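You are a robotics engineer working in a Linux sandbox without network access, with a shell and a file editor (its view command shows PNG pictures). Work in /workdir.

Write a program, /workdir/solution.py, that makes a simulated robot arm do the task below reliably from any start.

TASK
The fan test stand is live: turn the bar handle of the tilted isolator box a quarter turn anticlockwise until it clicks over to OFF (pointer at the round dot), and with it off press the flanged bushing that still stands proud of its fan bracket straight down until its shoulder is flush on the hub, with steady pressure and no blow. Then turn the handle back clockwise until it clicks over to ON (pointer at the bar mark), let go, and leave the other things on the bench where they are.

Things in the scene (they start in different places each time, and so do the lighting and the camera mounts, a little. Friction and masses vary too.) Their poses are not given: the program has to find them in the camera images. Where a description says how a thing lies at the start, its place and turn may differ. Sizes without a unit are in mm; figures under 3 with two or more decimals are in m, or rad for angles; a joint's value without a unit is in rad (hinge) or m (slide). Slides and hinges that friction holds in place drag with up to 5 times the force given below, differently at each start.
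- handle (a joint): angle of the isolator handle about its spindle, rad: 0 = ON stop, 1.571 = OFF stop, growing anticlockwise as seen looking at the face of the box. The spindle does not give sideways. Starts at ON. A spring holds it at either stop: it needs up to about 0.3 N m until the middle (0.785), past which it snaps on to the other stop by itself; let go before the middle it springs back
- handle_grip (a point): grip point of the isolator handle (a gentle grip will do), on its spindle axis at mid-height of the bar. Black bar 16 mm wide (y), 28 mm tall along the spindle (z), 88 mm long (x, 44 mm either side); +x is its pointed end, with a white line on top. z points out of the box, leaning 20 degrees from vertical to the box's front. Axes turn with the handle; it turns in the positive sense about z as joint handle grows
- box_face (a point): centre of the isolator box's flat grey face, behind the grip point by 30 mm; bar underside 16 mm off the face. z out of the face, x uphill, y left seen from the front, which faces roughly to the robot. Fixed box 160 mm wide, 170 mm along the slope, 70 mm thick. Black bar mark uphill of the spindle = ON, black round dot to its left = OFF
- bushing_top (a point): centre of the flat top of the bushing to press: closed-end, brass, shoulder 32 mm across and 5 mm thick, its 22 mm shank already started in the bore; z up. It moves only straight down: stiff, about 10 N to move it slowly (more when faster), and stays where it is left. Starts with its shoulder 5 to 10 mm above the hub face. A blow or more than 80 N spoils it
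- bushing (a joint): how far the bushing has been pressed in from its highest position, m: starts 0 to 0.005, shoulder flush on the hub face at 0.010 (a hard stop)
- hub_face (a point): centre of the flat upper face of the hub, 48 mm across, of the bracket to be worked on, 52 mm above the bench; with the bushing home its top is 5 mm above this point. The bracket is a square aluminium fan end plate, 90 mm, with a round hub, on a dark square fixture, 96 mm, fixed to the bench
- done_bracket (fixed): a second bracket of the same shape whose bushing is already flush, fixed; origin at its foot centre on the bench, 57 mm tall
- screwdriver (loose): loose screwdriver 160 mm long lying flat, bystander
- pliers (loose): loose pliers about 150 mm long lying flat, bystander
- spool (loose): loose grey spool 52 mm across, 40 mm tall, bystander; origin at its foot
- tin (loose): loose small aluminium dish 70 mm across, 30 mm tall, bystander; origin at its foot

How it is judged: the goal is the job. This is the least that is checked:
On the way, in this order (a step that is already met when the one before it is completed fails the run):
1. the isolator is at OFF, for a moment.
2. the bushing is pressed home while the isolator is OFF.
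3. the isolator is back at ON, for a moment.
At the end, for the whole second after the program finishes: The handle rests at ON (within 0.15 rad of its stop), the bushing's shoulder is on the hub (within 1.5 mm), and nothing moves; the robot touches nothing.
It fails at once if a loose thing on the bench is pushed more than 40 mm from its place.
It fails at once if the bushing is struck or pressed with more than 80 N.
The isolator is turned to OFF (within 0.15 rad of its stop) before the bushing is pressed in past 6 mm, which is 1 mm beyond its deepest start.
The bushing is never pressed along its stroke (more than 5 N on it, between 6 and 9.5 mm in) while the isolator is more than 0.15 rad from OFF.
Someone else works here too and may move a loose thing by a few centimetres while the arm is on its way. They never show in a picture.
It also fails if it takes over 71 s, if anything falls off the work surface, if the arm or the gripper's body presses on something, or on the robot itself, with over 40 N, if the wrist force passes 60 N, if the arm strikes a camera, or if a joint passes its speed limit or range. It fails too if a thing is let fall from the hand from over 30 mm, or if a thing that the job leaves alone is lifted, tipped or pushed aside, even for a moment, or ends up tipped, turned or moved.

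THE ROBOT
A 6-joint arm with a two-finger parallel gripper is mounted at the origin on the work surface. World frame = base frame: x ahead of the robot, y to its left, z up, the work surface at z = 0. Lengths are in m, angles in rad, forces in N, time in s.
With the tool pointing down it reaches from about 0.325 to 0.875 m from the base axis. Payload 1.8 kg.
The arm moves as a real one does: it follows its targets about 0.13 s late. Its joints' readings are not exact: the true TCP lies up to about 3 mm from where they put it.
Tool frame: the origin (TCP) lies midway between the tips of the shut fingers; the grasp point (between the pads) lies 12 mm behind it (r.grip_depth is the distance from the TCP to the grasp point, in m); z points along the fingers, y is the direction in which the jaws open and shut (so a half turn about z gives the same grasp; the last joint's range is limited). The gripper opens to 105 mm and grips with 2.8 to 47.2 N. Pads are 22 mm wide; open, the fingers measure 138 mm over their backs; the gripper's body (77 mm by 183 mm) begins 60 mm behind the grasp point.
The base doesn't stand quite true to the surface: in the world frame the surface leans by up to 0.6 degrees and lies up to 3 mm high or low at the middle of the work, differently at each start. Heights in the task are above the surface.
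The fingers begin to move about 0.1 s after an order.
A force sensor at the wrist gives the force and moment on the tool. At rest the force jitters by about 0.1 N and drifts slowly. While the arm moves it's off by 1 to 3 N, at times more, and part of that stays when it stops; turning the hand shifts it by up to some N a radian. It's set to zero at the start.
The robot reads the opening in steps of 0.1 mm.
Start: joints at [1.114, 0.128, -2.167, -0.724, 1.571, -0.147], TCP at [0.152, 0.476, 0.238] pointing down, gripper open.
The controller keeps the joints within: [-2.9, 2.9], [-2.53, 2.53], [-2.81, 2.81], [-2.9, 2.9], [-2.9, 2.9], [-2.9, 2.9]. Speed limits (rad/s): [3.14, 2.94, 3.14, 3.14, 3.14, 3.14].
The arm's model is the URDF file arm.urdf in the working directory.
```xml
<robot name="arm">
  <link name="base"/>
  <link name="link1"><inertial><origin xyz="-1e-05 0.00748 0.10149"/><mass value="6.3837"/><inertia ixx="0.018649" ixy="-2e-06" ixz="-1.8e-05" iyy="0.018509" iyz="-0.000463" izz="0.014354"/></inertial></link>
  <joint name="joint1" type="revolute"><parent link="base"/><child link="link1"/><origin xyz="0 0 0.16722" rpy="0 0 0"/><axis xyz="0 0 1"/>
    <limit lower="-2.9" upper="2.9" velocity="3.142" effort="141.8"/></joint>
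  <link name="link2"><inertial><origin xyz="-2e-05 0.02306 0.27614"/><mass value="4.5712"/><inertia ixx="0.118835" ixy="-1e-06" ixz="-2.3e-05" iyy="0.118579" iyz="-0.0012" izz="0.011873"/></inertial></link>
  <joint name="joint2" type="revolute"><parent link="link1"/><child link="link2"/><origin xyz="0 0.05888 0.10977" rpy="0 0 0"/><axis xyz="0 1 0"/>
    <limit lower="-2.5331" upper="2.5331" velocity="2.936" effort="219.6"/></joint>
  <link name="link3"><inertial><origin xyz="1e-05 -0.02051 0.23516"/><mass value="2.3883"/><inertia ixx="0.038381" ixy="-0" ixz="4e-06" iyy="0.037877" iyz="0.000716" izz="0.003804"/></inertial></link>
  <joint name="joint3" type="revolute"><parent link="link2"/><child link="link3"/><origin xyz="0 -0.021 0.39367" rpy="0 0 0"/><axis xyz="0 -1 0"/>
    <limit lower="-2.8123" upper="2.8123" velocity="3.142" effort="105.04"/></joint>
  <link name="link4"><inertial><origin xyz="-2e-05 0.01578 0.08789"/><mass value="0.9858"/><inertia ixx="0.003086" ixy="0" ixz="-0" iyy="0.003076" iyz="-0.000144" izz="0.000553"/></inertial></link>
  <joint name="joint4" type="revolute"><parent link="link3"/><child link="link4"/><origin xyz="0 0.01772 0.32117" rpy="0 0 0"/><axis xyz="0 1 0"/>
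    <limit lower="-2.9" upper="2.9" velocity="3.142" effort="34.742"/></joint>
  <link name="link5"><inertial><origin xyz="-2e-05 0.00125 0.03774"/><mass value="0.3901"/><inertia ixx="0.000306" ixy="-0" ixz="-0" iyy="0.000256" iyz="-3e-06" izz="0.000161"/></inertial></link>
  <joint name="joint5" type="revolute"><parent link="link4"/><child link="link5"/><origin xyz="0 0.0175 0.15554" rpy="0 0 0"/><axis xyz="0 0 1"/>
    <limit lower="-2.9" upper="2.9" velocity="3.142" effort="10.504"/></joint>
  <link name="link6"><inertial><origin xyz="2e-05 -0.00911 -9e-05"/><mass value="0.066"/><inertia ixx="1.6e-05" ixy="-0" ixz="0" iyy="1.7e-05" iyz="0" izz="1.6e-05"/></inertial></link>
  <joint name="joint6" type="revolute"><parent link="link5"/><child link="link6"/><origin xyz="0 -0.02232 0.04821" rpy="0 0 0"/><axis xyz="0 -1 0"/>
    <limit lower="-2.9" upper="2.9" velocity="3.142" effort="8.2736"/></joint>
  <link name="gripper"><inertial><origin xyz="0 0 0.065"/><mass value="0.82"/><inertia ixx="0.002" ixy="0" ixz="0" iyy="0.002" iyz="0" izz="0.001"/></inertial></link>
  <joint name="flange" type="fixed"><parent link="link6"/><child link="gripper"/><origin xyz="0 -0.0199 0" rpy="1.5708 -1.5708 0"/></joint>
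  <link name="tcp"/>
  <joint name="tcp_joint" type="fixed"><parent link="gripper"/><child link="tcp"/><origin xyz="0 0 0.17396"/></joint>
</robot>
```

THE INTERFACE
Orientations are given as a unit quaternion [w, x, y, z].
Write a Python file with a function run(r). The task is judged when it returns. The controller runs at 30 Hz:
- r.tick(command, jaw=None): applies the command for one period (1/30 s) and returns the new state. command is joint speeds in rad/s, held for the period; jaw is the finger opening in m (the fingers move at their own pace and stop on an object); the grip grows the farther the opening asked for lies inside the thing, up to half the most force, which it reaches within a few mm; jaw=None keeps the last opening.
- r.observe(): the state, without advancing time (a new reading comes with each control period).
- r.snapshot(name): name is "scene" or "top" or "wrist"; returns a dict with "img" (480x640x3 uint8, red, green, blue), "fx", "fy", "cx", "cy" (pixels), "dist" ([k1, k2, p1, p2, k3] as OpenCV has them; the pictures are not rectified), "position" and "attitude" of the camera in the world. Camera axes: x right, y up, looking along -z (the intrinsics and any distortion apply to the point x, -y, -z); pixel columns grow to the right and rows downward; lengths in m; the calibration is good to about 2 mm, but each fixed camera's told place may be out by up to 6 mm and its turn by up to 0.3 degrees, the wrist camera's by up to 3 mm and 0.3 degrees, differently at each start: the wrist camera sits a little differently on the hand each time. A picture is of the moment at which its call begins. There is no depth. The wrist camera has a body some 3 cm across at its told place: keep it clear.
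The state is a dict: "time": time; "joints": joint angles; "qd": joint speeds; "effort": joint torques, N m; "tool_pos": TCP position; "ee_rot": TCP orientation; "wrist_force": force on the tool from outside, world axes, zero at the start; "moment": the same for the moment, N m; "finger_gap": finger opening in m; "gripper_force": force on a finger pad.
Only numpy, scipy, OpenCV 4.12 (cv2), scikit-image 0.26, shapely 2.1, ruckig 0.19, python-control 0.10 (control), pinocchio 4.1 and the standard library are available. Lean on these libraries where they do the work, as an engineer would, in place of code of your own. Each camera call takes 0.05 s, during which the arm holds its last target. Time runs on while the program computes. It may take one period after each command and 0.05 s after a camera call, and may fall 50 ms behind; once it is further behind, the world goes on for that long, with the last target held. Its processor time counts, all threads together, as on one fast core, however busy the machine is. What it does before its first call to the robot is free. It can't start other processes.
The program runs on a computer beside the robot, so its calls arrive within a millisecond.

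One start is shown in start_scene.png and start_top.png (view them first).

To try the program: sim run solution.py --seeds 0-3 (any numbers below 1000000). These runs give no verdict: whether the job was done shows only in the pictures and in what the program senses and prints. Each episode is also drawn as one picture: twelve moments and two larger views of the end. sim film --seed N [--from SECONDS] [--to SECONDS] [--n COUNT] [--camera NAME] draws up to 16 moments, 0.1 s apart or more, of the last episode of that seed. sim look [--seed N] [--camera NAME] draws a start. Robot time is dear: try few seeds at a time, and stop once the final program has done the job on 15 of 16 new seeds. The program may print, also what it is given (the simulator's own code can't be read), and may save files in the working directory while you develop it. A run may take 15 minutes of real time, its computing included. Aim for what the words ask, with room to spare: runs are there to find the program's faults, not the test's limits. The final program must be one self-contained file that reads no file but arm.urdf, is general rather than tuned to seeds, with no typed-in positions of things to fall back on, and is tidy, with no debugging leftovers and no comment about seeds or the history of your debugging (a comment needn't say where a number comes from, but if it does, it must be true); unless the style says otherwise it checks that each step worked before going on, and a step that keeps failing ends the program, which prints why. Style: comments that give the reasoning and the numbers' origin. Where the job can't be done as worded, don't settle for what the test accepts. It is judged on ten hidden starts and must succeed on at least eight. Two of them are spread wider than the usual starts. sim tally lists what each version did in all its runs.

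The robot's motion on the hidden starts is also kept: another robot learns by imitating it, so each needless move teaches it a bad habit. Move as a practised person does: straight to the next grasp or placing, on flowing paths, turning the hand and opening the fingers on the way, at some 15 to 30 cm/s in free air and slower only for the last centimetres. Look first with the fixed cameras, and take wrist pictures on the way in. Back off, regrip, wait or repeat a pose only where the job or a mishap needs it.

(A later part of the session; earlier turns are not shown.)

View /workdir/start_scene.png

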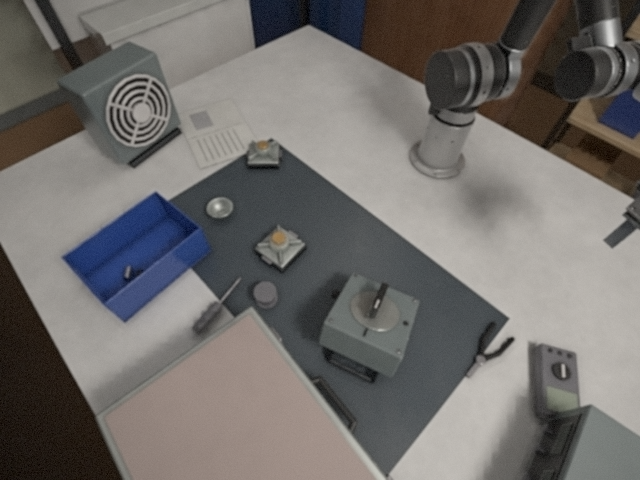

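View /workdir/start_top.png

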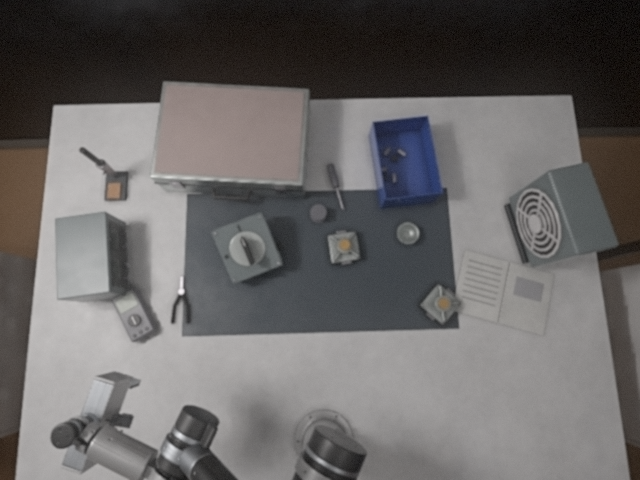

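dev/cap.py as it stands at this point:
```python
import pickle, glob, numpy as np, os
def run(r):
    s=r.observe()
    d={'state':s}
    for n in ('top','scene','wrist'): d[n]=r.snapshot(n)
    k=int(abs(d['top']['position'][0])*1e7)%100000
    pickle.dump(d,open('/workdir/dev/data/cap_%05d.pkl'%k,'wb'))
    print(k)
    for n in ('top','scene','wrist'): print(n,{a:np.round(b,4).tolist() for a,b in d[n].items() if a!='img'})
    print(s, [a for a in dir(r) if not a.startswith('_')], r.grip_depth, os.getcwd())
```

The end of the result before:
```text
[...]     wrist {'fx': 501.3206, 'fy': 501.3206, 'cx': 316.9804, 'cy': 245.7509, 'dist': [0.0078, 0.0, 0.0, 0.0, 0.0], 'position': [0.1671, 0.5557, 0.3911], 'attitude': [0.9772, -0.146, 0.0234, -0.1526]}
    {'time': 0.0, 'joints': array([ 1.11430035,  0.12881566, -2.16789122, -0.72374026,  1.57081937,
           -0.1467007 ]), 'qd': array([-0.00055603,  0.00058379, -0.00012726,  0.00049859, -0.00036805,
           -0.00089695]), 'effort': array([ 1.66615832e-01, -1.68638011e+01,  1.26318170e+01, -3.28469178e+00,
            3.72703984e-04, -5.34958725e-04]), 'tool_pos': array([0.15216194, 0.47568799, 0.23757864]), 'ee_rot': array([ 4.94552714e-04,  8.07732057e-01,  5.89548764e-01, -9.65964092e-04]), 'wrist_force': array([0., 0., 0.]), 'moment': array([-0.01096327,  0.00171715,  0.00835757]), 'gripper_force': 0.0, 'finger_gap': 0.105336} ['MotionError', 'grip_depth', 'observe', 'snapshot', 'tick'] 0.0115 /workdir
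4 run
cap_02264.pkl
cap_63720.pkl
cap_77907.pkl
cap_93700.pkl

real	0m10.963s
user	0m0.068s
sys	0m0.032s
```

```bash
cd /workdir; sed -i '/for n in (.top.,.scene.,.wrist.): print/d; /print(s, /d' dev/cap.py; sim run dev/cap.py --seeds 4-19 | grep -E '^seed|^    [0-9]+' | paste - - > dev/map.txt; cat dev/map.txt
cd dev/data; mv cap_63720.pkl s0.pkl; mv cap_93700.pkl s1.pkl; mv cap_77907.pkl s2.pkl; mv cap_02264.pkl s3.pkl
awk '{gsub(":","",$2); printf "mv cap_%05d.pkl s%d.pkl\n",$NF,$2}' ../map.txt | sh; ls
cd ..; cat > mont.py <<'E'
import pickle,cv2,numpy as np
for cam in ('top','scene'):
  for part in range(2):
    ims=[]
    for i in range(part*10,part*10+10):
        d=pickle.load(open(f'data/s{i}.pkl','rb'))[cam]['img'][:,:,::-1]
        c=d[160:380,130:510] if cam=='top' else d[110:420,160:560]
        c=cv2.resize(c,None,fx=1.6 if cam=='top' else 1.4,fy=1.6 if cam=='top' else 1.4,interpolation=cv2.INTER_CUBIC)
        cv2.putText(c,str(i),(5,20),0,0.7,(0,255,255),2);ims.append(c)
    ims+= [ims[0]*0]*2
    cv2.imwrite(f'm_{cam}{part}.png',np.vstack([np.hstack(ims[j:j+3]) for j in range(0,12,3)]))
E
python mont.py
```

View /workdir/dev/m_top0.png

View /workdir/dev/m_top1.png

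View /workdir/dev/m_scene0.png

```text
seed 4: ran (1.45 s)	    73386
seed 5: ran (1.45 s)	    88365
seed 6: ran (1.45 s)	    49538
seed 7: ran (1.45 s)	    94561
seed 8: ran (1.45 s)	    50875
seed 9: ran (1.45 s)	    77443
seed 10: ran (1.45 s)	    43289
seed 11: ran (1.45 s)	    5475
seed 12: ran (1.45 s)	    97786
seed 13: ran (1.45 s)	    4956
seed 14: ran (1.45 s)	    38443
seed 15: ran (1.45 s)	    37433
seed 16: ran (1.45 s)	    15411
seed 17: ran (1.45 s)	    38145
seed 18: ran (1.45 s)	    85124
seed 19: ran (1.45 s)	    48857
s0.pkl
s1.pkl
s10.pkl
s11.pkl
s12.pkl
s13.pkl
s14.pkl
s15.pkl
s16.pkl
s17.pkl
s18.pkl
s19.pkl
s2.pkl
s3.pkl
s4.pkl
s5.pkl
s6.pkl
s7.pkl
s8.pkl
s9.pkl
```

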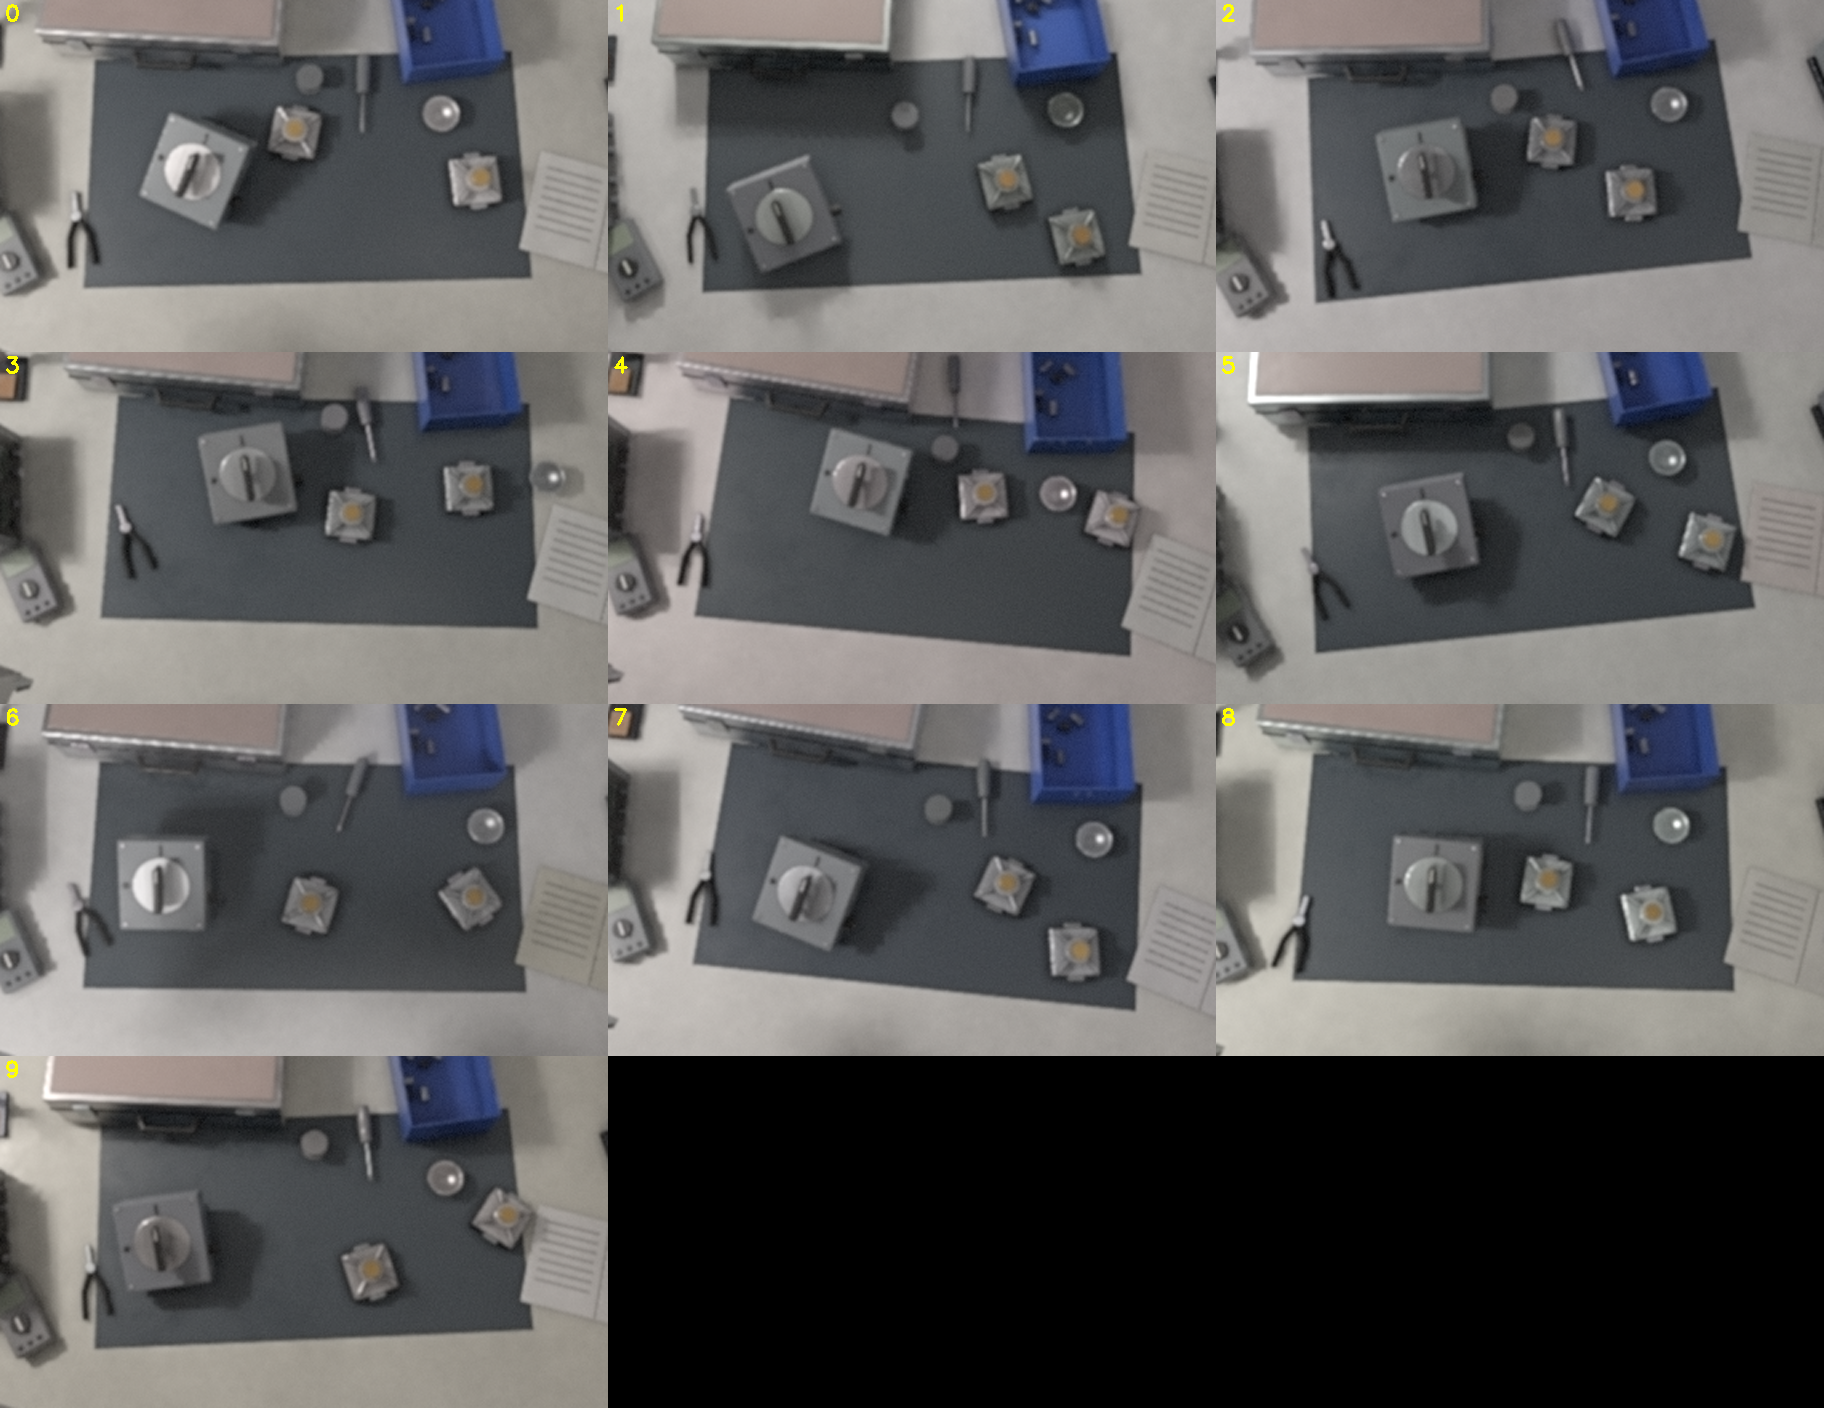

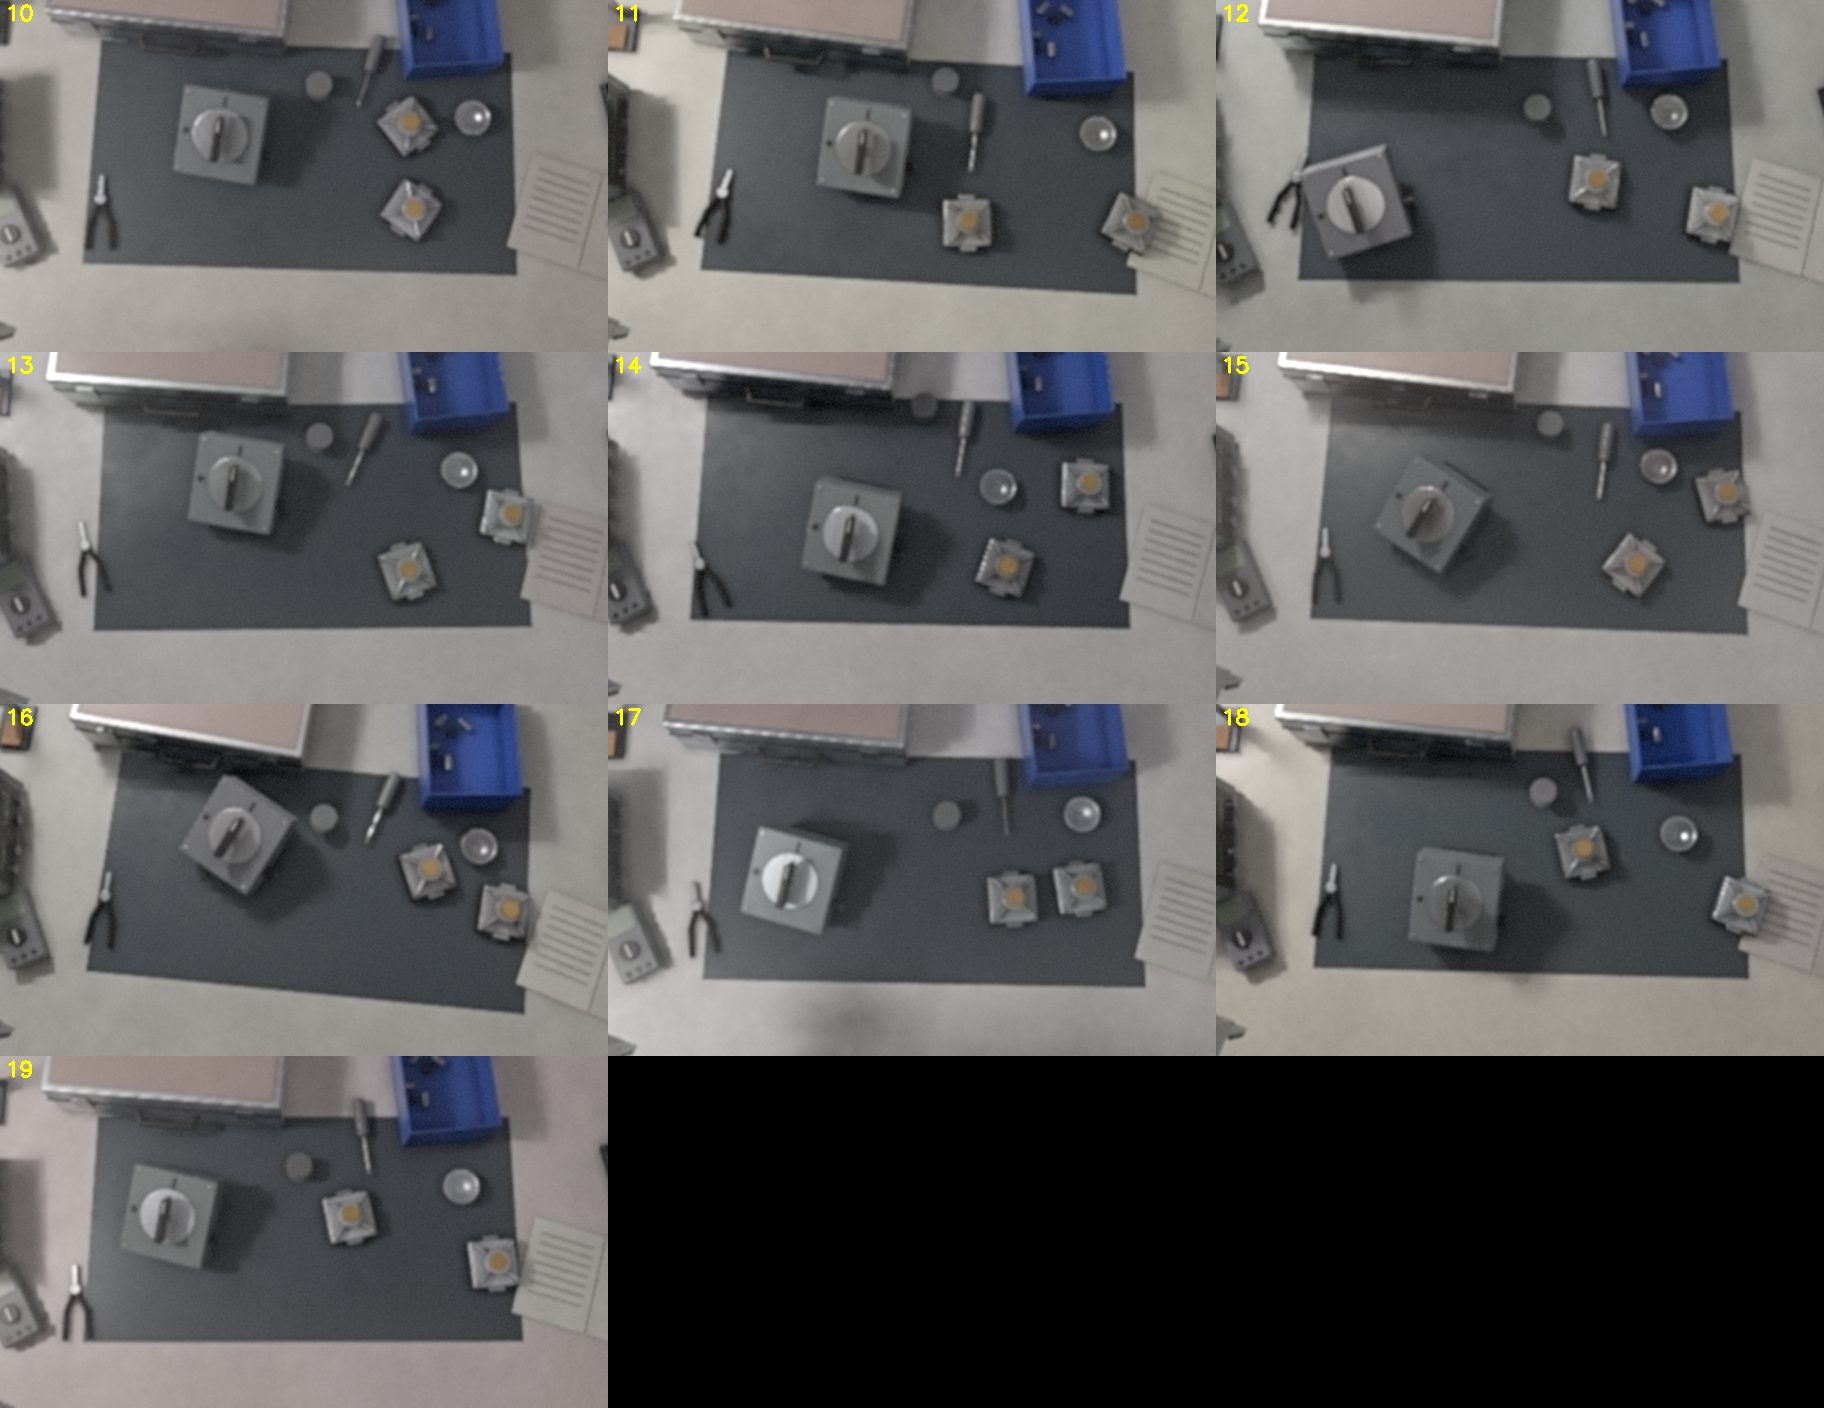

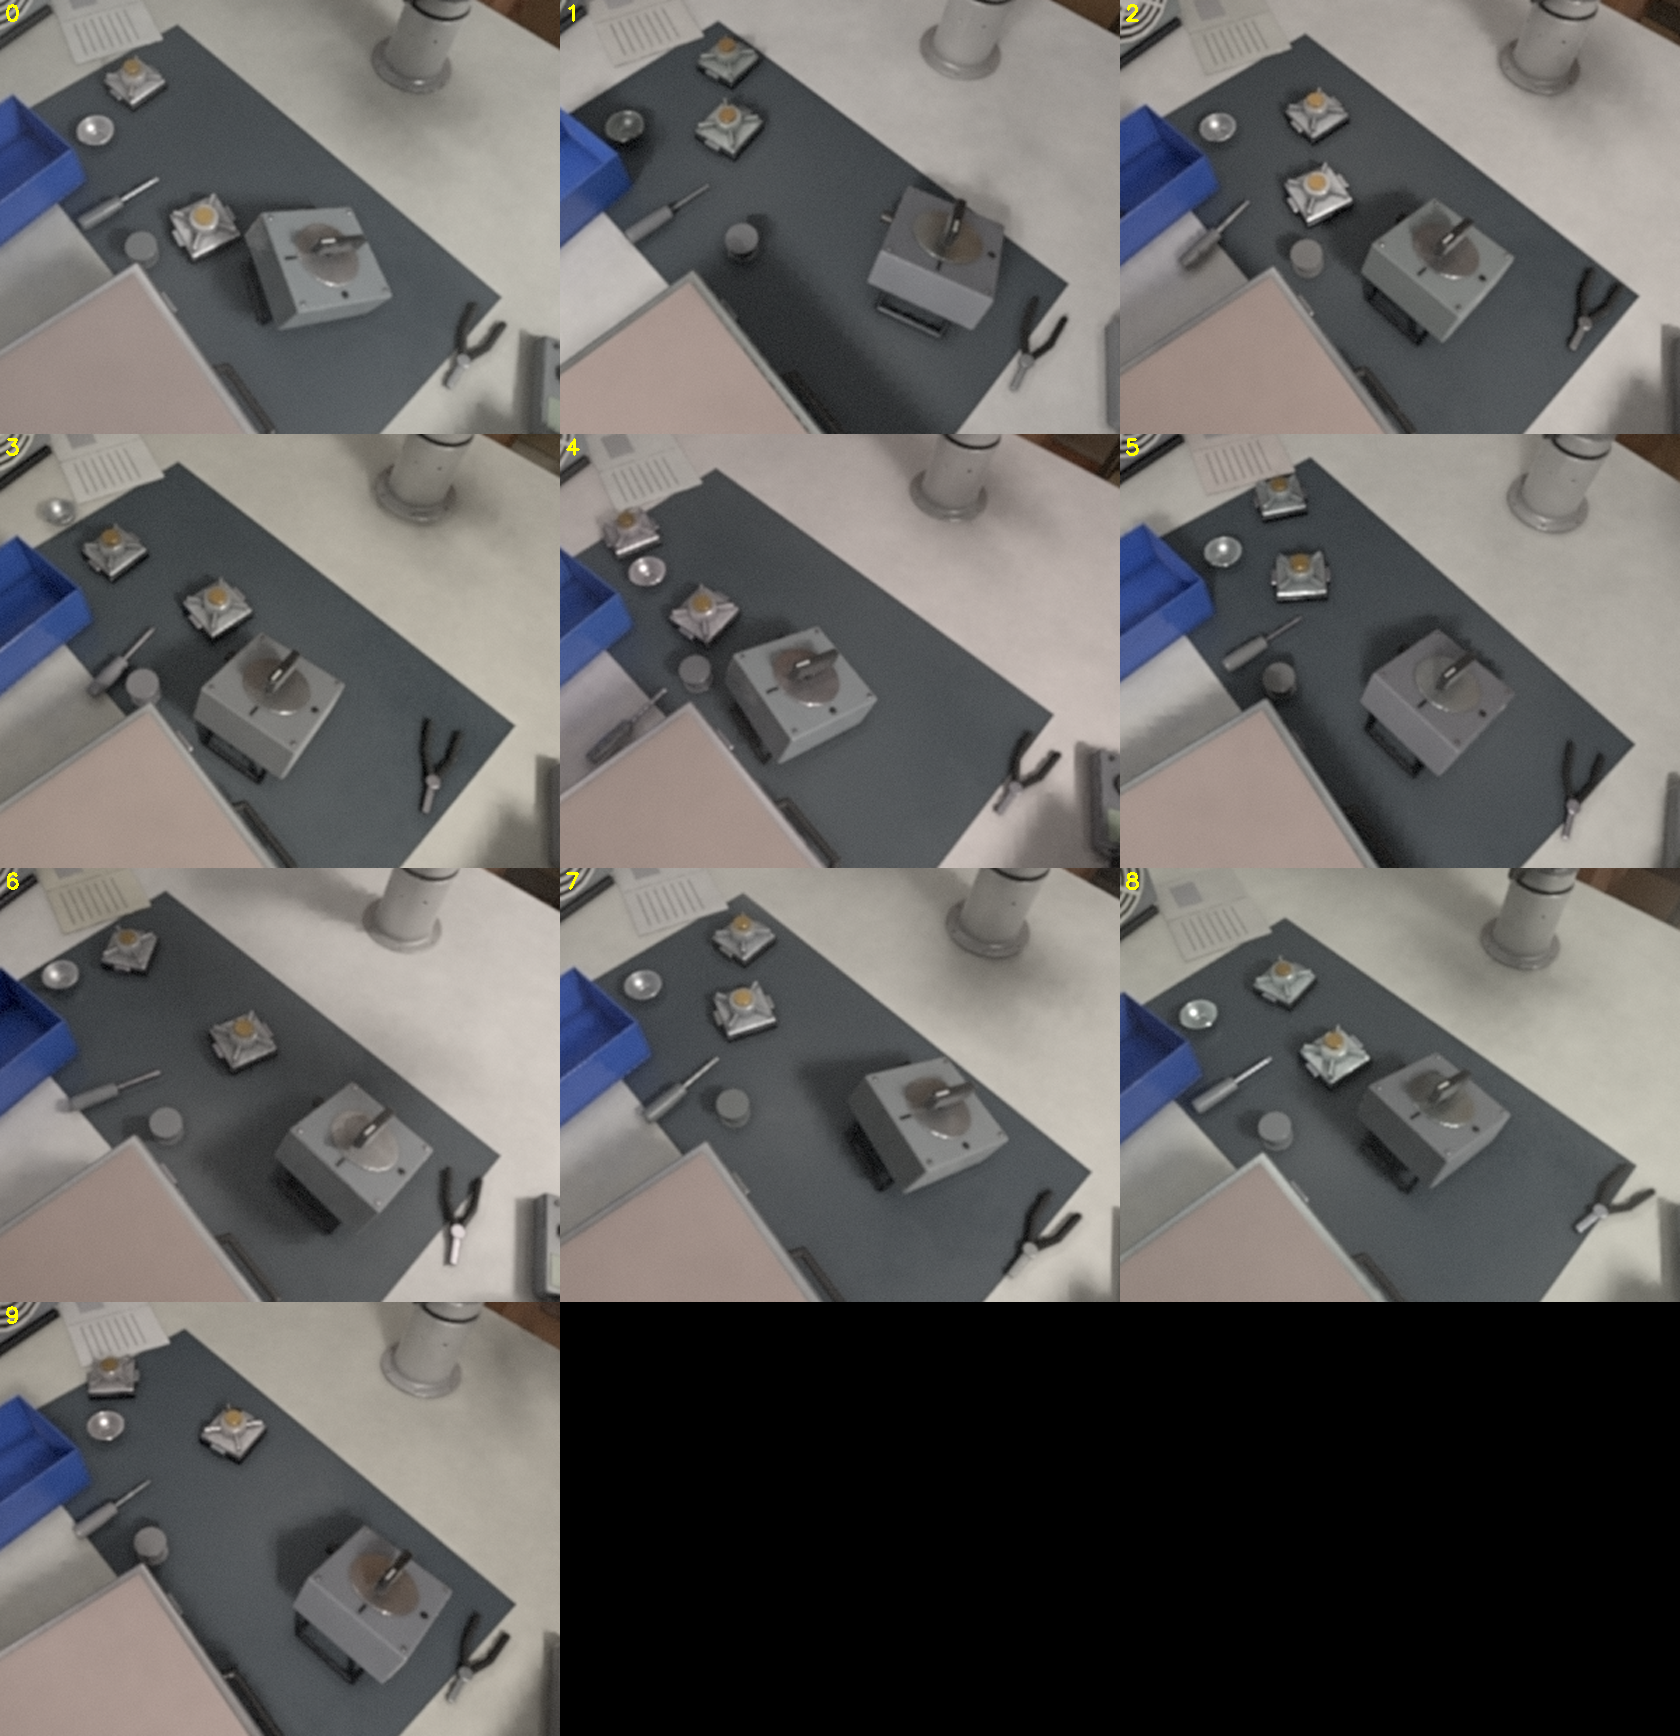

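```bash
cd /workdir/dev; cat > z.py <<'E'
import pickle,cv2,numpy as np
d=pickle.load(open('data/s0.pkl','rb'));e=pickle.load(open('data/s5.pkl','rb'))
def c(im,x,y,w,f): return cv2.resize(im[y-w:y+w,x-w:x+w,::-1],None,fx=f,fy=f,interpolation=cv2.INTER_CUBIC)
a=np.hstack([c(d['top']['img'],252,267,50,6),c(d['scene']['img'],388,300,75,4),c(d['scene']['img'],306,272,30,10)])
b=np.hstack([c(e['top']['img'],263,270,50,6),c(e['scene']['img'],387,300,75,4),c(d['scene']['img'],255,168,30,10)])
cv2.imwrite('z.png',np.vstack([a,b]))
E
python z.py
```

View /workdir/dev/z.png

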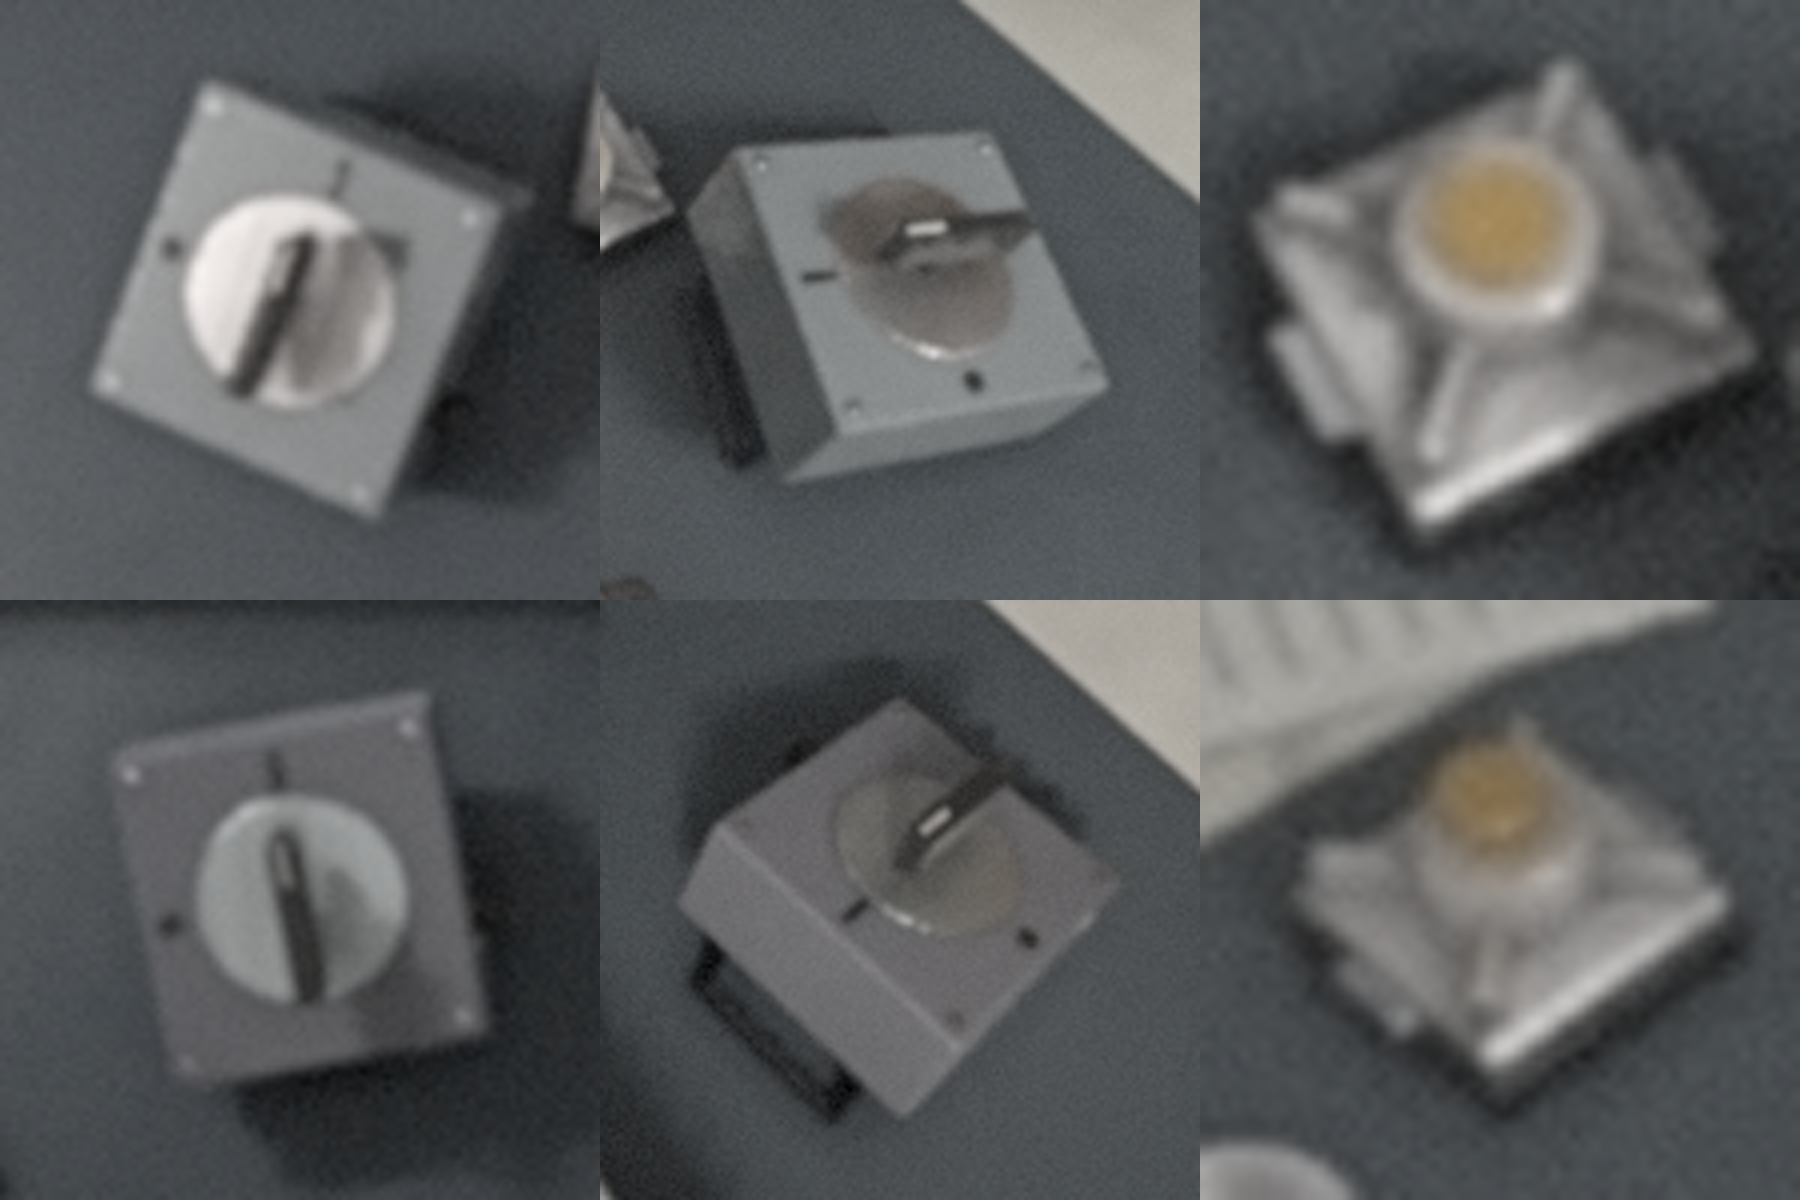

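```bash
cd /workdir/dev; cat > g.py <<'E'
import pickle,cv2,numpy as np
from scipy.spatial.transform import Rotation as Rot
class Cam:
    def __init__(s,d):
        s.img=d['img'];s.K=np.array([[d['fx'],0,d['cx']],[0,d['fy'],d['cy']],[0,0,1]]);s.D=np.array(d['dist'],float)
        s.p=np.array(d['position']);s.R=Rot.from_quat(d['attitude'],scalar_first=True).as_matrix()@np.diag([1,-1,-1])
    def ray(s,uv):
        n=cv2.undistortPoints(np.array(uv,float).reshape(-1,1,2),s.K,s.D).reshape(-1,2);v=np.c_[n,np.ones(len(n))]@s.R.T
        return v/np.linalg.norm(v,axis=1)[:,None]
    def proj(s,P):
        c=(np.array(P,float).reshape(-1,3)-s.p)@s.R
        return cv2.projectPoints(c,np.zeros(3),np.zeros(3),s.K,s.D)[0].reshape(-1,2)
def tri(cs,uvs):
    A=np.zeros((3,3));b=np.zeros(3)
    for c,uv in zip(cs,uvs):
        v=c.ray(uv)[0];M=np.eye(3)-np.outer(v,v);A+=M;b+=M@c.p
    return np.linalg.solve(A,b)
E
cat > t1.py <<'E'
from g import *
np.set_printoptions(precision=4,suppress=True)
for s,tc,sc,pts in [(0,(252,267),(388,300),[((207,80),(1108-600,-1),None)]),]: pass
def go(seed,tc,sc,T,S):
    d=pickle.load(open(f'data/s{seed}.pkl','rb'));t=Cam(d['top']);s=Cam(d['scene'])
    P=[tri([t,s],[(np.array(a)+.5)/6-.5+np.array(tc)-50,(np.array(b)+.5)/4-.5+np.array(sc)-75]) for a,b in zip(T,S)]
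    P=np.array(P);print(P);c=P[:4].mean(0);x=P[0]+P[1]-P[2]-P[3];x/=np.linalg.norm(x);y=P[0]+P[3]-P[1]-P[2];y/=np.linalg.norm(y)
    print(c,np.degrees(np.arctan2(x[1],x[0])),np.degrees(np.arcsin(x[2])));print((P-c)@np.array([x,y,np.cross(x,y)]).T)
go(0,(252,267),(388,300),[(207,80),(505,207),(378,522),(90,388),(171,247),(341,176),(283,278)],[(235,437),(140,148),(392,131),(510,385),(374,381),(218,276),(326,229)])
go(5,(263,270),(387,300),[(112,158),(428,105),(488,430),(175,487),(170,324),(275,171),(288,268)],[(358,452),(122,222),(300,97),(521,283),(428,337),(254,312),(335,222)])
for i in range(20):
    d=pickle.load(open(f'data/s{i}.pkl','rb'));out=[]
    for n in('top','scene'):
        c=Cam(d[n]);lab=cv2.cvtColor(cv2.GaussianBlur(c.img,(0,0),1),cv2.COLOR_RGB2LAB).astype(float)
        k,l,st,ce=cv2.connectedComponentsWithStats((lab[...,2]>128+16).astype('u1'))
        o=[]
        for j in range(1,k):
            v=c.ray(ce[j])[0];p=c.p+v*(0.06-c.p[2])/v[2]
            if 15<st[j,4]<300 and 0.25<p[0]<0.8 and abs(p[1])<0.55 and v[2]<0:o.append((p[1],ce[j],st[j,4],lab[l==j].max(0)))
        o.sort(key=lambda a:-a[0]);out.append((c,o))
    print(i,[len(o[1]) for o in out],[tri([out[0][0],out[1][0]],[a[1],b[1]]) for a,b in zip(out[0][1][-2:],out[1][1][-2:])],[int(a[3][2]) for a in out[0][1]+out[1][1]])
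E
python t1.py
```

```text
[[0.6242 0.2421 0.1379]
 [0.5557 0.1008 0.1406]
 [0.4135 0.1682 0.0842]
 [0.4824 0.3087 0.0891]
 [0.5462 0.2637 0.1173]
 [0.5741 0.1783 0.1386]
 [0.523  0.2006 0.1571]]
[0.5189 0.205  0.113 ] -25.239114312223297 18.508396459199815
[[ 0.0832  0.0797 -0.0018]
 [ 0.0824 -0.0773  0.0018]
 [-0.0847 -0.0795 -0.0018]
 [-0.0809  0.077   0.0018]
 [ 0.001   0.0647  0.0041]
 [ 0.0662  0.0004  0.0049]
 [ 0.0192 -0.0018  0.0401]]
[[0.5917 0.2632 0.1225]
 [0.6011 0.1069 0.1243]
 [0.4465 0.095  0.0679]
 [0.4347 0.2522 0.0683]
 [0.5116 0.2439 0.0978]
 [0.5787 0.1834 0.1172]
 [0.5252 0.1779 0.1415]]
[0.5185 0.1793 0.0957] 4.207190471650939 19.492223232763227
[[ 0.0836  0.0786 -0.0007]
 [ 0.0822 -0.0779  0.0007]
 [-0.0828 -0.0792 -0.0007]
 [-0.0829  0.0785  0.0007]
 [-0.0013  0.0649  0.003 ]
 [ 0.0641 -0.0001  0.0001]
 [ 0.0214 -0.002   0.0409]]
0 [2, 2] [array([0.6025, 0.021 , 0.0722]), array([ 0.4989, -0.3237,  0.0749])] [155, 155, 157, 149]
1 [2, 2] [array([ 0.501 , -0.1667,  0.0509]), array([ 0.3878, -0.2995,  0.0545])] [153, 152, 153, 150]
2 [2, 2] [array([ 0.5837, -0.057 ,  0.0573]), array([ 0.4657, -0.2024,  0.059 ])] [153, 154, 159, 156]
3 [2, 2] [array([ 0.5236, -0.0634,  0.0464]), array([ 0.5836, -0.3008,  0.0505])] [153, 152, 155, 151]
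4 [2, 1] [array([ 0.5958, -0.1201,  0.0552])] [152, 153, 152]
5 [2, 2] [array([ 0.5367, -0.163 ,  0.053 ]), array([ 0.4477, -0.3529,  0.0497])] [152, 153, 153, 150]
6 [2, 2] [array([ 0.4736, -0.0134,  0.0545]), array([ 0.491 , -0.3281,  0.0502])] [150, 149, 152, 147]
7 [2, 2] [array([ 0.5215, -0.1589,  0.0561]), array([ 0.4075, -0.3024,  0.0589])] [152, 154, 156, 151]
8 [2, 2] [array([ 0.515 , -0.0609,  0.057 ]), array([ 0.4575, -0.2636,  0.0481])] [153, 153, 154, 149]
9 [2, 2] [array([ 0.4418, -0.1086,  0.0673]), array([ 0.5345, -0.3809,  0.0583])] [153, 152, 156, 149]
10 [2, 2] [array([ 0.6025, -0.2099,  0.0532]), array([ 0.4327, -0.2162,  0.05  ])] [153, 153, 152, 150]
11 [2, 2] [array([ 0.4266, -0.0945,  0.0555]), array([ 0.4454, -0.4174,  0.0497])] [154, 152, 154, 148]
12 [2, 2] [array([ 0.5058, -0.1431,  0.0531]), array([ 0.4424, -0.3744,  0.0578])] [152, 154, 151, 149]
13 [2, 2] [array([ 0.4247, -0.1808,  0.063 ]), array([ 0.5284, -0.384 ,  0.065 ])] [151, 151, 152, 151]
14 [2, 2] [array([ 0.4225, -0.1787,  0.0548]), array([ 0.5889, -0.3387,  0.0515])] [153, 151, 147, 147]
15 [2, 2] [array([ 0.4361, -0.201 ,  0.0522]), array([ 0.5826, -0.3763,  0.0485])] [152, 150, 151, 151]
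16 [2, 2] [array([ 0.568 , -0.2291,  0.0401]), array([ 0.5   , -0.3874,  0.0422])] [155, 155, 154, 152]
17 [2, 2] [array([ 0.4743, -0.17  ,  0.0509]), array([ 0.4971, -0.3021,  0.0454])] [151, 150, 156, 153]
18 [2, 2] [array([ 0.5532, -0.0972,  0.0577]), array([ 0.4519, -0.4086,  0.0506])] [154, 153, 154, 150]
19 [2, 2] [array([ 0.5558, -0.0849,  0.0687]), array([ 0.4655, -0.3634,  0.0616])] [152, 152, 157, 149]
```

```bash
cd /workdir/dev; cat > base.py <<'E'
import cv2, numpy as np, pinocchio as pin
from scipy.spatial.transform import Rotation
cv2.setNumThreads(1)
DT=1/30; LEAN=np.radians(20); FACE_Z=0.104
def unit(v): return v/np.linalg.norm(v,axis=-1,keepdims=True)
class View:
    def __init__(s,d):
        s.rgb=d['img']; s.f=np.array([d['fx'],d['fy']]); s.c=np.array([d['cx'],d['cy']]); s.dist=np.array(d['dist'],float)
        s.pos=np.array(d['position']); s.rot=Rotation.from_quat(np.roll(d['attitude'],-1)).as_matrix()*[1,-1,-1]
        s.grey=np.log(cv2.GaussianBlur(cv2.cvtColor(s.rgb,cv2.COLOR_RGB2GRAY).astype('f4'),(0,0),0.8)+20)
    def project(s,P):
        c=(P-s.pos)@s.rot; n=c[...,:2]/np.maximum(c[...,2:],1e-3); r2=np.minimum((n*n).sum(-1,keepdims=True),4)
        return n*(1+s.dist[0]*r2)*s.f+s.c
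    def on_plane(s,uv,z):
        n=cv2.undistortPoints(np.array(uv,float).reshape(1,1,2),np.array([[s.f[0],0,s.c[0]],[0,s.f[1],s.c[1]],[0,0,1]]),s.dist).ravel()
        v=s.rot@np.r_[n,1]; return s.pos+v*(z-s.pos[2])/v[2]
def sample(im,uv):
    uv=uv.astype('f4'); sh=uv.shape[:-1]
    return cv2.remap(im,uv.reshape(-1,sh[-1],2),None,cv2.INTER_LINEAR,borderMode=cv2.BORDER_REPLICATE).reshape(sh+im.shape[2:])
def box_rot(yaw): return Rotation.from_euler('ZY',[yaw,-LEAN]).as_matrix()
def line(a,b,n):
    a,b=np.array(a,float),np.array(b,float); t=(np.arange(n)[:,None]+.5)/n
    return np.c_[a+t*(b-a),np.tile(unit(b-a),(n,1))]
def rect(x0,x1,y0,y1,z,nx,ny):
    return np.vstack([line((x0,y0,z),(x1,y0,z),nx),line((x1,y0,z),(x1,y1,z),ny),line((x1,y1,z),(x0,y1,z),nx),line((x0,y1,z),(x0,y0,z),ny)])
def circle(x,y,z,r,n):
    a=np.arange(n)*2*np.pi/n; return np.c_[x+r*np.cos(a),y+r*np.sin(a),z+0*a,-np.sin(a),np.cos(a),0*a]
BOX=np.vstack([rect(-.085,.085,-.08,.08,0,14,14),circle(0,0,.002,.051,24),circle(0,.065,0,.005,6),rect(.056,.074,-.002,.002,0,3,0),rect(-.044,.03,-.008,.008,.044,5,1)])
def image_edges(v,E,p,R):
    P=p+E[:,:3]@R.T; uv=v.project(P); t=unit(v.project(P+1e-3*E[:,3:6]@R.T)-uv)
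    return uv,np.stack([-t[...,1],t[...,0]],-1)
def score(v,E,ps,R,w=1.5):
    uv,n=image_edges(v,E,ps[:,None],R)
    g=np.abs(sample(v.grey,uv+w*n)-sample(v.grey,uv-w*n))
    t=n[...,::-1]*[1,-1]
    h=np.abs(sample(v.grey,uv+w*t)-sample(v.grey,uv-w*t))
    return ((g-h)/(g+h+0.08)).mean(-1)
def find_box(top):
    xs,ys=np.arange(.25,.85,.004),np.arange(-.6,.6,.004)
    G=np.stack(np.meshgrid(xs,ys,[FACE_Z+.04],indexing='ij'),-1)[:,:,0]
    plan=sample(top.grey,top.project(G))
    yaws=np.radians(np.arange(-70,71,10)); S=[]
    for y in yaws:
        d=np.array([np.sin(y),np.cos(y)]); k=np.zeros((25,25),'f4')
        cv2.line(k,tuple(np.rint(12-9*d).astype(int)),tuple(np.rint(12+9*d).astype(int)),1)
        L=cv2.filter2D(plan,-1,k/k.sum()); o=np.rint(4.5*np.array([np.sin(y),-np.cos(y)])).astype(int)
        S.append(np.minimum(np.roll(L,o,(0,1)),np.roll(L,-o,(0,1)))-L)
    S=np.array(S); M=S.max(0); pk=np.argwhere(M==cv2.dilate(M,np.ones((13,13)))); pk=pk[np.argsort(-M[tuple(pk.T)])[:12]]
    o=np.arange(-.015,.016,.003); off=np.stack(np.meshgrid(o,o,[0]),-1).reshape(-1,3); res=[]
    for rank,(i,j) in enumerate(pk):
        b=[]
        for y in yaws[S[:,i,j].argmax()]+np.radians([-8,-4,0,4,8]):
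            R=box_rot(y); ps=G[i,j]-.04*R[:,2]+off; s=score(top,BOX,ps,R); b.append((s.max(),ps[s.argmax()],y,rank))
        res.append(max(b,key=lambda a:a[0]))
    res.sort(key=lambda a:-a[0]); return res
def brass(v):
    im=cv2.GaussianBlur(v.rgb,(0,0),1).astype('f4'); return ((im[...,0]+im[...,1])/2-im[...,2])/(im.mean(-1)+20)
def find_brass(top):
    k,l,st,ce=cv2.connectedComponentsWithStats((brass(top)>.25).astype('u1')); o=[]
    for j in range(1,k):
        p=top.on_plane(ce[j],.06)
        if 40<st[j,4]<160 and .3<np.hypot(*p[:2])<.85 and p[0]>0.2:o.append(p)
    return o
def tool_rot(x): return Rotation.from_rotvec([x[3],x[4],0]).as_matrix()@Rotation.from_euler('ZX',[x[5],np.pi]).as_matrix()
def box_pose(p,yaw,out,turn=0):
    return np.r_[p+out*box_rot(yaw)[:,2],LEAN*np.sin(yaw),-LEAN*np.cos(yaw),yaw+turn]
class Arm:
    def __init__(s,r):
        s.r=r; s.m=pin.buildModelFromUrdf('arm.urdf'); s.d=s.m.createData(); s.tcp=s.m.getFrameId('tcp')
        s.s=r.observe(); s.q=np.array(s.s['joints']); pin.framesForwardKinematics(s.m,s.d,s.q); T=s.d.oMf[s.tcp]
        s.goal=np.r_[T.translation,0,0,np.arctan2(T.rotation[1,0],T.rotation[0,0])]; s.strokes=[]; s.t=0; s.jaw=None; s.log=[]
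    def go(s,goal,T,delay=0):
        s.strokes.append((s.t+delay,T,goal-s.goal)); s.goal=np.array(goal,float)
    def pose(s):
        x=s.goal.copy()
        for t0,T,d in s.strokes:
            u=np.clip((s.t-t0)/T,0,1); x-=d*(1-u**3*(10-15*u+6*u*u))
        return x
    def tick(s):
        s.t+=DT; s.strokes=[k for k in s.strokes if k[0]+k[1]>s.t]; x=s.pose(); R=tool_rot(x); q=s.q.copy()
        for _ in range(3):
            J=pin.computeFrameJacobian(s.m,s.d,q,s.tcp,pin.LOCAL_WORLD_ALIGNED); pin.framesForwardKinematics(s.m,s.d,q); T=s.d.oMf[s.tcp]
            q+=np.linalg.solve(J,np.r_[x[:3]-T.translation,pin.log3(R@T.rotation.T)])
        v=(q-s.q)/DT; v/=max(1,np.abs(v).max()/2.2); s.q+=v*DT; s.s=s.r.tick(v,s.jaw); s.log.append((s.s,x,s.q.copy()))
    def wait(s,T):
        for _ in range(round(T/DT)): s.tick()
E
cat > t2.py <<'E'
from base import *
import pickle,time
np.set_printoptions(precision=4,suppress=True)
for i in range(20):
    d=pickle.load(open(f'data/s{i}.pkl','rb'));t=time.process_time();top=View(d['top']);r=find_box(top)
    print(i,round(r[0][0],2),r[0][1],round(np.degrees(r[0][2])),r[0][3],[round(a[0],2) for a in r[1:3]],round(time.process_time()-t,2),find_brass(top))
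print(tool_rot([0,0,0,0,0,1.26]),Rotation.from_quat(np.roll(d['state']['ee_rot'],-1)).as_matrix())
w=View(d['wrist']);R=Rotation.from_quat(np.roll(d['state']['ee_rot'],-1)).as_matrix();print((w.pos-d['state']['tool_pos'])@R,R.T@w.rot)
E
python t2.py
```

```text
0 0.58 [0.5203 0.205  0.1064] -26 8 [np.float32(0.19), np.float32(0.16)] 0.33 [array([0.6065, 0.0194, 0.06  ]), array([ 0.5032, -0.3303,  0.06  ])]
1 0.51 [0.4399 0.2587 0.1064] 20 4 [np.float32(0.15), np.float32(0.12)] 0.35 [array([ 0.496 , -0.1617,  0.06  ]), array([ 0.3835, -0.2945,  0.06  ])]
2 0.14 [0.3857 0.4931 0.1064] 22 7 [np.float32(0.12), np.float32(0.11)] 0.37 [array([ 0.5858, -0.0611,  0.06  ]), array([ 0.469 , -0.2072,  0.06  ])]
3 0.14 [0.4383 0.3393 0.1064] 14 3 [np.float32(0.12), np.float32(0.11)] 0.47 [array([ 0.5836, -0.3005,  0.06  ]), array([ 0.5228, -0.0653,  0.06  ])]
4 0.57 [0.5855 0.1206 0.1064] -10 8 [np.float32(0.17), np.float32(0.14)] 0.38 [array([ 0.5944, -0.119 ,  0.06  ]), array([ 0.5722, -0.3831,  0.06  ])]
5 0.53 [0.5176 0.179  0.1064] 4 3 [np.float32(0.14), np.float32(0.14)] 0.37 [array([ 0.5338, -0.1612,  0.06  ]), array([ 0.444 , -0.3478,  0.06  ])]
6 0.58 [0.4977 0.261  0.1064] 0 4 [np.float32(0.18), np.float32(0.14)] 0.34 [array([ 0.4732, -0.0127,  0.06  ])]
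7 0.53 [0.4532 0.2102 0.1064] -16 9 [np.float32(0.12), np.float32(0.12)] 0.35 [array([ 0.5227, -0.1607,  0.06  ]), array([ 0.4097, -0.3047,  0.06  ])]
8 0.14 [0.3757 0.4791 0.1064] 22 7 [np.float32(0.13), np.float32(0.13)] 0.32 [array([ 0.5144, -0.061 ,  0.06  ]), array([ 0.4572, -0.2613,  0.06  ])]
9 0.17 [ 0.8717 -0.2425  0.1064] -2 8 [np.float32(0.16), np.float32(0.14)] 0.32 [array([ 0.5372, -0.3837,  0.06  ]), array([ 0.4441, -0.1122,  0.06  ])]
10 0.17 [0.3987 0.3175 0.1064] 2 8 [np.float32(0.15), np.float32(0.13)] 0.32 [array([ 0.6022, -0.2091,  0.06  ]), array([ 0.4328, -0.2154,  0.06  ])]
11 0.15 [0.3687 0.4881 0.1064] 22 7 [np.float32(0.11), np.float32(0.11)] 0.33 [array([ 0.4248, -0.0926,  0.06  ]), array([ 0.4429, -0.4127,  0.06  ])]
12 0.52 [0.4499 0.3037 0.1064] 20 2 [np.float32(0.18), np.float32(0.12)] 0.33 [array([ 0.5037, -0.1415,  0.06  ]), array([ 0.4413, -0.3728,  0.06  ])]
13 0.5 [0.5854 0.1442 0.1064] -12 8 [np.float32(0.16), np.float32(0.14)] 0.33 [array([ 0.5305, -0.3874,  0.06  ]), array([ 0.4265, -0.1831,  0.06  ])]
14 0.55 [0.4705 0.1176 0.1064] -10 6 [np.float32(0.18), np.float32(0.15)] 0.34 [array([ 0.5876, -0.3364,  0.06  ]), array([ 0.4217, -0.1781,  0.06  ])]
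15 0.21 [0.5122 0.1988 0.1064] -42 10 [np.float32(0.11), np.float32(0.11)] 0.32 [array([ 0.4352, -0.2003,  0.06  ])]
16 0.52 [0.5838 0.1522 0.1064] -30 5 [np.float32(0.12), np.float32(0.12)] 0.33 [array([ 0.566 , -0.2278,  0.06  ]), array([ 0.4995, -0.385 ,  0.06  ])]
17 0.56 [0.4863 0.2547 0.1064] -14 6 [np.float32(0.16), np.float32(0.15)] 0.33 [array([ 0.4697, -0.1646,  0.06  ])]
18 0.4 [0.4386 0.1416 0.1064] -6 11 [np.float32(0.17), np.float32(0.14)] 0.33 [array([ 0.5526, -0.0981,  0.06  ]), array([ 0.4516, -0.4062,  0.06  ])]
19 0.51 [0.5423 0.2557 0.1064] -14 8 [np.float32(0.15), np.float32(0.14)] 0.32 [array([ 0.5582, -0.0863,  0.06  ]), array([ 0.4663, -0.3648,  0.06  ])]
[[ 0.3058  0.9521  0.    ]
 [ 0.9521 -0.3058 -0.    ]
 [ 0.      0.     -1.    ]] [[ 0.3049  0.9524 -0.001 ]
 [ 0.9524 -0.3049 -0.0019]
 [-0.0021 -0.0003 -1.    ]]
[ 0.0804 -0.0103 -0.1537] [[-0.0002 -0.9569 -0.2904]
 [ 1.      0.     -0.0008]
 [ 0.0008 -0.2904  0.9569]]
```

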